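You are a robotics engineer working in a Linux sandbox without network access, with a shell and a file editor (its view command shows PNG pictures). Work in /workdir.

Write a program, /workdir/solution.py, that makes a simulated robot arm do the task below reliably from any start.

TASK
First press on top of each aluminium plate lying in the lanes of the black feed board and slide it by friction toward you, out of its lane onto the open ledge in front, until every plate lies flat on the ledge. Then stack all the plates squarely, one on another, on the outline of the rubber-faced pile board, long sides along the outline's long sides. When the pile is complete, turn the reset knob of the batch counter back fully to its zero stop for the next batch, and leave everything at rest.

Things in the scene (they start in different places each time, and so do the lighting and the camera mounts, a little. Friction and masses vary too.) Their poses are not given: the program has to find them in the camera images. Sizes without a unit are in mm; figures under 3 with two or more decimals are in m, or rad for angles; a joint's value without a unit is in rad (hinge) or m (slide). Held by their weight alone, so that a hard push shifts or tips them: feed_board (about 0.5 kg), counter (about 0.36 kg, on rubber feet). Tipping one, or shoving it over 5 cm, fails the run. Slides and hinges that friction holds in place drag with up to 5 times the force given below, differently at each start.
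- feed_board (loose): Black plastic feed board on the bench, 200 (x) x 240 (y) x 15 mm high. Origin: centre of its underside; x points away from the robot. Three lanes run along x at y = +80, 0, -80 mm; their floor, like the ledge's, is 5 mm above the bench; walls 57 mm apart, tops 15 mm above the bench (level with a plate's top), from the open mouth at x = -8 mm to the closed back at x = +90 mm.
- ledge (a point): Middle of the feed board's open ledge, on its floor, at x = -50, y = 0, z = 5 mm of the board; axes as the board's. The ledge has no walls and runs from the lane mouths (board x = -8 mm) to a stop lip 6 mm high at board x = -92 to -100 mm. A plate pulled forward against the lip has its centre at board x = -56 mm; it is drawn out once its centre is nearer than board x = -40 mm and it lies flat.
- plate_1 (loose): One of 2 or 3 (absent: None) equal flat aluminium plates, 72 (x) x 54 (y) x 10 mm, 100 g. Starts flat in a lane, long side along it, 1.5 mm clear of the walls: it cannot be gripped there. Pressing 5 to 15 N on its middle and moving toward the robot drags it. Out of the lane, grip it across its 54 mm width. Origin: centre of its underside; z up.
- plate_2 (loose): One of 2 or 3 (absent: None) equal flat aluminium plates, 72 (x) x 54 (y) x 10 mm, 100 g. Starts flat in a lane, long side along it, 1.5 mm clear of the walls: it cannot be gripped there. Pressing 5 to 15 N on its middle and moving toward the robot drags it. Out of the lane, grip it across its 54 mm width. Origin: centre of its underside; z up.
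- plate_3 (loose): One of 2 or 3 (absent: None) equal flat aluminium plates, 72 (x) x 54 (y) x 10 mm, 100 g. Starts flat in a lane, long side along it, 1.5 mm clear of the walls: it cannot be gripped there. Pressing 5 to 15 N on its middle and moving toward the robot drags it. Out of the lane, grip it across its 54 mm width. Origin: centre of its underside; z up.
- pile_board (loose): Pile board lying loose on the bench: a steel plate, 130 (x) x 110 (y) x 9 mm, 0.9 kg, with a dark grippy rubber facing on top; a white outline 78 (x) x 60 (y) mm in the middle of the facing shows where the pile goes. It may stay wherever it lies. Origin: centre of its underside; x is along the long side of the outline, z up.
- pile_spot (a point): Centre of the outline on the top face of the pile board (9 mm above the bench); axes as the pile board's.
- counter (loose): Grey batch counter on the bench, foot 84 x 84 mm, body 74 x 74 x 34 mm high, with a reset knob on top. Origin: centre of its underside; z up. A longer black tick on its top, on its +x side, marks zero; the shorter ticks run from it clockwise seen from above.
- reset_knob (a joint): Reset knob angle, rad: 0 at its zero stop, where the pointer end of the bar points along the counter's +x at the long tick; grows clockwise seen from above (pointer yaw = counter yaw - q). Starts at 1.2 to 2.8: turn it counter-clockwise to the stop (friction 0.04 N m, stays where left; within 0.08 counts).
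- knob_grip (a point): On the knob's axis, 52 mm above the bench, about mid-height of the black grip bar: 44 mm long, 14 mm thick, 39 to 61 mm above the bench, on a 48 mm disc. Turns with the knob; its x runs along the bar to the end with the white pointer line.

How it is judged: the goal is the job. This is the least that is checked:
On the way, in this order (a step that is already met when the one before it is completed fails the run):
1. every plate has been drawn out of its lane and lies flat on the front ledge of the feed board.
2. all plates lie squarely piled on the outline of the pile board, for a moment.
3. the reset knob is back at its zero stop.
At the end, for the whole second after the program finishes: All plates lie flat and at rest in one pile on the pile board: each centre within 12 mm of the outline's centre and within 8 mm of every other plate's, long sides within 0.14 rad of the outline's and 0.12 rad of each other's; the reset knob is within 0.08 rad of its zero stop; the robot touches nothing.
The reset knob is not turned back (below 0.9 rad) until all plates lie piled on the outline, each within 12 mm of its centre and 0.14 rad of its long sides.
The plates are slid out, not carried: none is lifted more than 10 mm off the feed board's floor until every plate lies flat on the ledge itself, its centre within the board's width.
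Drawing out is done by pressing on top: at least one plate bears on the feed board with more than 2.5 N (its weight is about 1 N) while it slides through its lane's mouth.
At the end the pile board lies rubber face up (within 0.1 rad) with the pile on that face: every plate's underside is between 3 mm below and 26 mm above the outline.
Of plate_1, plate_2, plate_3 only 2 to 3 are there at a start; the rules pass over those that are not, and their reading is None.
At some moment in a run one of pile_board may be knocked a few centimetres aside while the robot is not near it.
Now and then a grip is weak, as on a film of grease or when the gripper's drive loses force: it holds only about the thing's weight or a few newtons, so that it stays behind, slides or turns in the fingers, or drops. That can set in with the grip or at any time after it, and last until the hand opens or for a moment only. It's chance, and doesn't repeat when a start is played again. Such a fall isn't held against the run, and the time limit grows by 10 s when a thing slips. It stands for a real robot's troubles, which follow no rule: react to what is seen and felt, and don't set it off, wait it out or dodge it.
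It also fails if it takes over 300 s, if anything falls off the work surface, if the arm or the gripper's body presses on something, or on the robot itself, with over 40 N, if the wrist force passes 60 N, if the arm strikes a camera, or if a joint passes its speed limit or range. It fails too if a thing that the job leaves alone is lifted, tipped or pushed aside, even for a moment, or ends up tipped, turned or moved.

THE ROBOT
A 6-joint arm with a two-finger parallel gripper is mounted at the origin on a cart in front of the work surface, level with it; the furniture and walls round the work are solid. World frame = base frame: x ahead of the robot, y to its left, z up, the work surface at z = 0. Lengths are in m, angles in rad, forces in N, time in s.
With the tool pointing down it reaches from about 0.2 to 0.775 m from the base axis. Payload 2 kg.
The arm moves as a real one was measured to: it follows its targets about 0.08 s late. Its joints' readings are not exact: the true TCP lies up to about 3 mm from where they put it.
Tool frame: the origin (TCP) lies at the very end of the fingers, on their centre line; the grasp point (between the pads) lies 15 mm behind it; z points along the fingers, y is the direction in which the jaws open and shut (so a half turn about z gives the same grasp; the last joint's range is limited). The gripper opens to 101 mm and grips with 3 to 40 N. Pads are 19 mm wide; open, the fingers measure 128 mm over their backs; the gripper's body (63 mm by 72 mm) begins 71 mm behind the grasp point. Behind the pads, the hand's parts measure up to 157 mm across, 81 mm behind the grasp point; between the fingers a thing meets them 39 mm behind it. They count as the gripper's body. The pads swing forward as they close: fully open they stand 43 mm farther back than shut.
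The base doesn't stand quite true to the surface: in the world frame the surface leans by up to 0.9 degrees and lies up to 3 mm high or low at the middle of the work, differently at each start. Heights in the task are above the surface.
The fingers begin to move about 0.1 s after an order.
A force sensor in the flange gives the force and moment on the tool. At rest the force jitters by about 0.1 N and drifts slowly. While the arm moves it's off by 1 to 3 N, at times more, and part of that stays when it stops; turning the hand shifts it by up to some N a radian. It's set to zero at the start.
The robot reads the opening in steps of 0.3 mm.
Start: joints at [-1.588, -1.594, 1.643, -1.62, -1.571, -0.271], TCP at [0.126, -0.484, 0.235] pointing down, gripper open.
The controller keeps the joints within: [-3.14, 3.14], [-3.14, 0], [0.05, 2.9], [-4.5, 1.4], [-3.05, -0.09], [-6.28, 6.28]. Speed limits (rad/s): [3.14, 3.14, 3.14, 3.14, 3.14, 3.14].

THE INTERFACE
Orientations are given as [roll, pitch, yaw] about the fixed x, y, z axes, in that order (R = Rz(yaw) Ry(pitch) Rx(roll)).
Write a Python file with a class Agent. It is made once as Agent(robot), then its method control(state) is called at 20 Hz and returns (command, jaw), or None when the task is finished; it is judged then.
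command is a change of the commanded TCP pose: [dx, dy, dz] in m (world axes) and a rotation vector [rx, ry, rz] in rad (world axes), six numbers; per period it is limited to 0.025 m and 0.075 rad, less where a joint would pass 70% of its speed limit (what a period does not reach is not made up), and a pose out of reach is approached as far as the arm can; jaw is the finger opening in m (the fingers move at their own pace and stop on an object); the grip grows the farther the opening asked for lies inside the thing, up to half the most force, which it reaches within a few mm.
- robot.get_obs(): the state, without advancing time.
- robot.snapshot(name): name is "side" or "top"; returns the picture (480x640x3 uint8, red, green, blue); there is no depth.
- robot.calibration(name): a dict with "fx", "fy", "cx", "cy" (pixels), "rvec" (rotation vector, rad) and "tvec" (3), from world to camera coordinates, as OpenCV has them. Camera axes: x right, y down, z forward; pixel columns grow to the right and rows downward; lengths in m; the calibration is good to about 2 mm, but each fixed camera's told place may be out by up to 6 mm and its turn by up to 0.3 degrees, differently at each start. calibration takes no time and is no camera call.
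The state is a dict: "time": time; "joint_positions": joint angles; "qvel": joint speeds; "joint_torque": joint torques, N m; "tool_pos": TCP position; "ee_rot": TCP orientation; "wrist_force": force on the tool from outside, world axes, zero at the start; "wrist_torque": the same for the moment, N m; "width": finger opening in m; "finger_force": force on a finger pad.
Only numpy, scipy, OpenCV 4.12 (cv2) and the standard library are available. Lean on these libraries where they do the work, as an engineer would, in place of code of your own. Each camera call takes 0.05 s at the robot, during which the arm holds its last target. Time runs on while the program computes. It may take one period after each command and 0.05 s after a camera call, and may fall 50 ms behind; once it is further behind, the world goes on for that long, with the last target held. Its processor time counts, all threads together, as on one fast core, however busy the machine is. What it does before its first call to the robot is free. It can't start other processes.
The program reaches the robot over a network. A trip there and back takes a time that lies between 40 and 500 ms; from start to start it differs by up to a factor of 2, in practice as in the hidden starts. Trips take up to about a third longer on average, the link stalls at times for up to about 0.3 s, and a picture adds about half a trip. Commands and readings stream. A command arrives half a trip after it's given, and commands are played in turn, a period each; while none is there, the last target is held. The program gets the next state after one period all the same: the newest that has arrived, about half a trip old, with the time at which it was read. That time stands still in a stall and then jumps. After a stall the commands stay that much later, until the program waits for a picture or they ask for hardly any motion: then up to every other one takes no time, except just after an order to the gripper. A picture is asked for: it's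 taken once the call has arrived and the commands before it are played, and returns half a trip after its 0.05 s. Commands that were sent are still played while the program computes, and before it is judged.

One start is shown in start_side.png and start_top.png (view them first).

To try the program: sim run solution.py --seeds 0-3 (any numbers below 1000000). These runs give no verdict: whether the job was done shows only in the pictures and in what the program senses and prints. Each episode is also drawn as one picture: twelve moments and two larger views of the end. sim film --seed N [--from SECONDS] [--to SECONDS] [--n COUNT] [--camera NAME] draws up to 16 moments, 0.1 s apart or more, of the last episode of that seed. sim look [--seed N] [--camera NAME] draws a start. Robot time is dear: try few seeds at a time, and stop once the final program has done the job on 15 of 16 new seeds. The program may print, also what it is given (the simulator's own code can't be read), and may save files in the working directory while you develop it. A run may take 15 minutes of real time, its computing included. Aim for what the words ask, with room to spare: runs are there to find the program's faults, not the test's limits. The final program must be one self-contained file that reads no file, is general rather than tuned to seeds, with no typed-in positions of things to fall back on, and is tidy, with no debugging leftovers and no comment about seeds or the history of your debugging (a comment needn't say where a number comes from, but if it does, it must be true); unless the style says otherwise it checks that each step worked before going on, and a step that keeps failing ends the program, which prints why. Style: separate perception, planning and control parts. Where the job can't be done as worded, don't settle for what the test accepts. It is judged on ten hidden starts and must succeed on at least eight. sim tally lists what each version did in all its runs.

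View /workdir/start_side.png

View /workdir/start_top.png

```bash
cd /workdir; ls -la; sim --help; sim run --help; sim look --help; sim film --help; nproc; python3 -V
```

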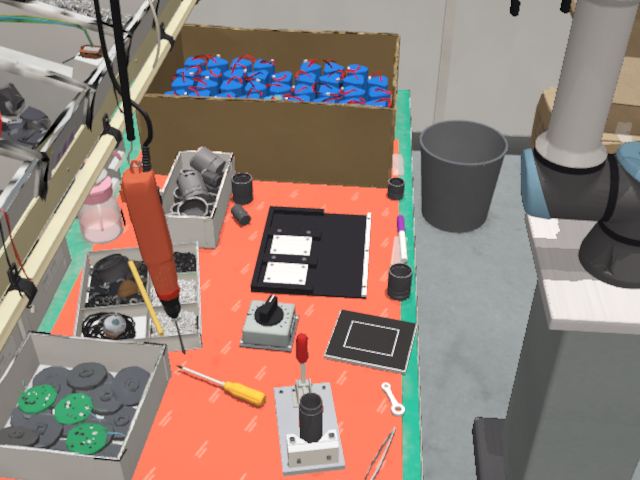

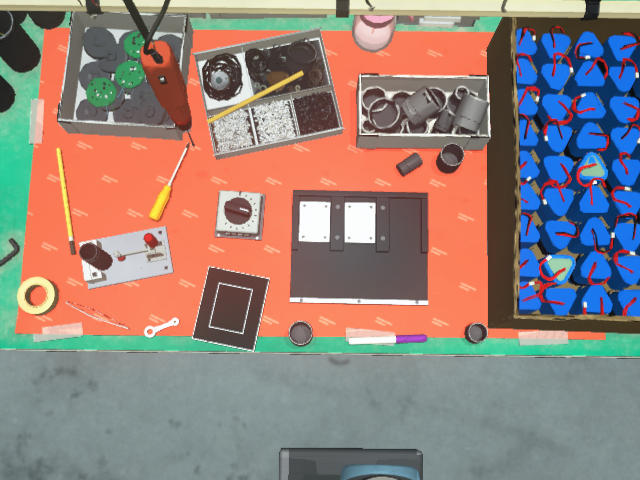

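```text
total 792
drwxr-xr-x  3 agent agent   4096 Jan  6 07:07 .
drwxr-xr-x 23 root  root    4096 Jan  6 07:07 ..
drwxr-xr-x  2 agent agent   4096 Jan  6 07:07 pics
-rw-r--r--  1 agent agent 381040 Jan  1  1970 start_side.png
-rw-r--r--  1 agent agent 410758 Jan  1  1970 start_top.png
usage: sim [-h] {run,look,film,tally} ...

positional arguments:
  {run,look,film,tally}

options:
  -h, --help            show this help message and exit
usage: sim run [-h] [--seeds SEEDS] [--film] program

positional arguments:
  program

options:
  -h, --help     show this help message and exit
  --seeds SEEDS
  --film
usage: sim look [-h] [--seed SEED] [--camera CAMERA]

options:
  -h, --help       show this help message and exit
  --seed SEED
  --camera CAMERA
usage: sim film [-h] [--seed SEED] [--from START] [--to STOP] [--n N]
                [--camera CAMERA]

options:
  -h, --help       show this help message and exit
  --seed SEED
  --from START
  --to STOP
  --n N
  --camera CAMERA
4
Python 3.13.15
```

```bash
cd /workdir; for s in 1 2 3; do sim look --seed $s; done; ls pics; sim tally
cat > cap.py <<'E'
import numpy as np, cv2, json, os, time
class Agent:
    def __init__(s, robot):
        s.r=robot
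        o=robot.get_obs(); print(o)
        k=len([f for f in os.listdir('/workdir/data') if f.endswith('json')])
        tag=f"{k}_{os.getpid()}"
        c={}
        for n in ('top','side'):
            im=robot.snapshot(n); cv2.imwrite(f'/workdir/data/{tag}_{n}.png',im[...,::-1])
            c[n]={a:np.asarray(b).tolist() for a,b in robot.calibration(n).items()}
            print(robot.get_obs()['time'])
        json.dump(c,open(f'/workdir/data/{tag}.json','w')); print(c, tag)
    def control(s,st): return None
E
mkdir -p data; time sim run cap.py --seeds 0-1; ls data pics
```

```text
picture: /workdir/pics/look_1.png
picture: /workdir/pics/look_2.png
picture: /workdir/pics/look_3.png
look_1.png
look_2.png
look_3.png
no runs yet
seed 0: ran (1.74 s)
  peaks (forces smoothed over 0.04 s; joint_speed as a share of its limit): {'wrist_N': 0.02, 'joint_speed': 0.0}
  printed:
    {'time': 0.0, 'joint_positions': array([-1.588296, -1.5939  ,  1.6434  , -1.6203  , -1.5708  , -0.271308]), 'qvel': array([ 0.00051263, -0.0005867 , -0.00155163, -0.00039765, -0.00126396,
            0.00012715]), 'joint_torque': array([-8.53725183e-02, -2.11984890e+01, -2.25220376e+01, -2.45482972e+00,
           -5.13760270e-03,  1.72665022e-02]), 'tool_pos': array([ 0.12554904, -0.48397395,  0.23499387]), 'ee_rot': array([ 3.14158813e+00, -2.55445470e-06, -1.31698800e+00]), 'wrist_force': array([0., 0., 0.]), 'wrist_torque': array([-8.06386705e-05, -1.13461186e-03,  6.86338511e-04]), 'finger_force': 0.0, 'width': 0.10082}
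    0.1667
    0.375
    {'top': {'fx': 782.8084142611978, 'fy': 782.8084142611978, 'cx': 314.35251879084717, 'cy': 238.2679253072151, 'rvec': [2.127356517372016, -2.122987620816791, 0.18357022438769052], 'tvec': [0.09683504930860094, 0.5564199800066265, 1.2802115870866857]}, 'side': {'fx': 772.1545099163491, 'fy': 772.1545099163491, 'cx': 319.1857543013121, 'cy': 233.11568194982908, 'rvec': [0.100041890477449, -2.7820384763769184, 1.3601161251856448], 'tvec': [0.5379806042464259, 0.029622393435897208, 1.3876741329304685]}} 0_901
seed 1: ran (1.75 s)
  peaks (forces smoothed over 0.04 s; joint_speed as a share of its limit): {'wrist_N': 0.02, 'joint_speed': 0.0}
  printed:
    {'time': 0.0, 'joint_positions': array([-1.588296, -1.5939  ,  1.6434  , -1.6203  , -1.5708  , -0.271296]), 'qvel': array([ 0.00047304,  0.00021136, -0.00083149, -0.00031095,  0.00147592,
            0.00144617]), 'joint_torque': array([  0.33732191, -21.64581646, -22.47354432,  -2.43212234,
             0.06331539,   0.04005306]), 'tool_pos': array([ 0.12554904, -0.48397395,  0.23499387]), 'ee_rot': array([ 3.14158813e+00, -2.55450898e-06, -1.31700000e+00]), 'wrist_force': array([0., 0., 0.]), 'wrist_torque': array([0.0131508 , 0.00876669, 0.00495536]), 'finger_force': 0.0, 'width': 0.10082}
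    0.1667
    0.375
    {'top': {'fx': 782.8084142611978, 'fy': 782.8084142611978, 'cx': 314.35251879084717, 'cy': 238.2679253072151, 'rvec': [2.130485954545475, -2.1706962404770453, 0.1594747153876128], 'tvec': [0.09109440645146681, 0.5227118733339082, 1.293977640121364]}, 'side': {'fx': 772.1545099163491, 'fy': 772.1545099163491, 'cx': 319.1857543013121, 'cy': 233.11568194982908, 'rvec': [0.088916369783793, -2.806571066066019, 1.3626888110286473], 'tvec': [0.5339121259166739, 0.02526432770761643, 1.4165118340316052]}} 0_900
2 run
data:
0_900.json
0_900_side.png
0_900_top.png
0_901.json
0_901_side.png
0_901_top.png

pics:
look_1.png
look_2.png
look_3.png

real	0m11.251s
user	0m0.051s
sys	0m0.013s
```

View /workdir/pics/look_1.png

View /workdir/pics/look_2.png

View /workdir/pics/look_3.png

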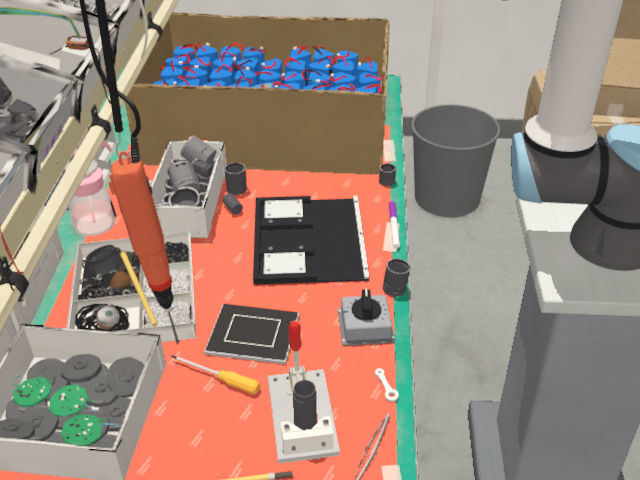

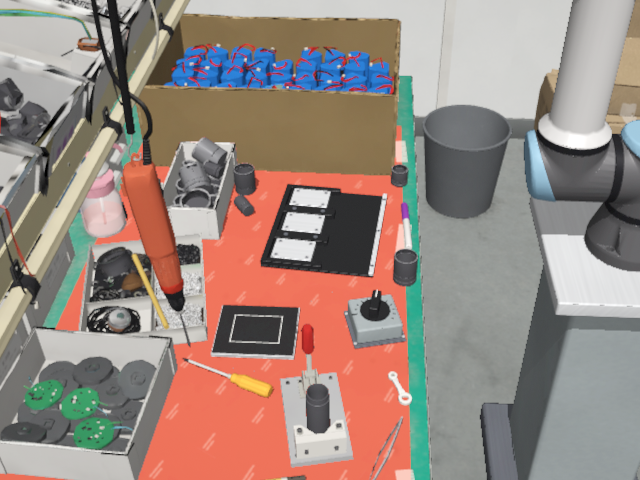

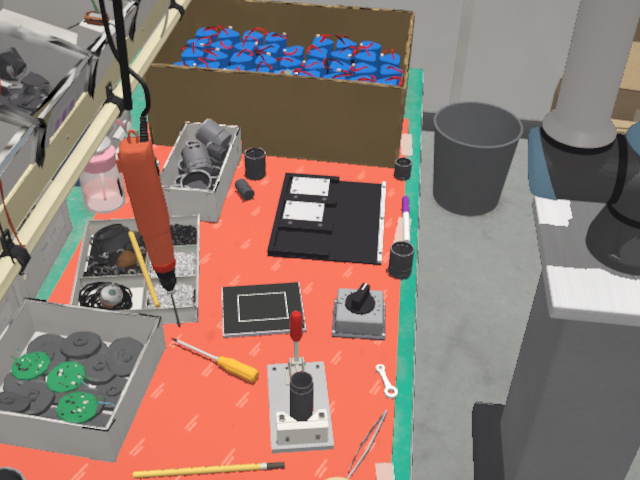

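```bash
cd /workdir; rm data/*; sed -i 's/print(o)//; s/print(c, tag)/print(tag)/; s/tag=f.*/tag=str(abs(hash(tuple(robot.calibration("top")["tvec"])))%100000)/' cap.py; sim run cap.py --seeds 0-19 > cap.log; python3 - <<'E'
import re,os
t=open('cap.log').read()
for m in re.finditer(r'seed (\d+):.*?printed:\s+(\S+)\s+(\S+)\s+(\d+)\n',t,re.S):
    s,a,b,tag=m.groups(); print(s,a,b)
    for suf in ('.json','_top.png','_side.png'): os.rename(f'data/{tag}{suf}',f'data/s{s}{suf}')
import cv2,numpy as np
ims=[cv2.imread(f'data/s{i}_top.png')[130:370,130:490] for i in range(20)]
cv2.imwrite('m.png',np.vstack([np.hstack(ims[i*4:i*4+4]) for i in range(5)]))
E
```

View /workdir/m.png

```text
0 0.1667 0.375
1 0.1667 0.375
2 0.25 0.475
3 0.2 0.4667
4 0.175 0.4167
5 0.45 0.7833
6 0.1667 0.4
7 0.2167 0.525
8 0.1917 0.45
9 0.1583 0.375
10 0.1917 0.4167
11 0.1833 0.4417
12 0.1583 0.3833
13 0.2167 0.5917
14 0.1833 0.4
15 0.2 0.4167
16 0.2 0.4667
17 0.2083 0.475
18 0.2167 0.5083
19 0.275 0.4833
```

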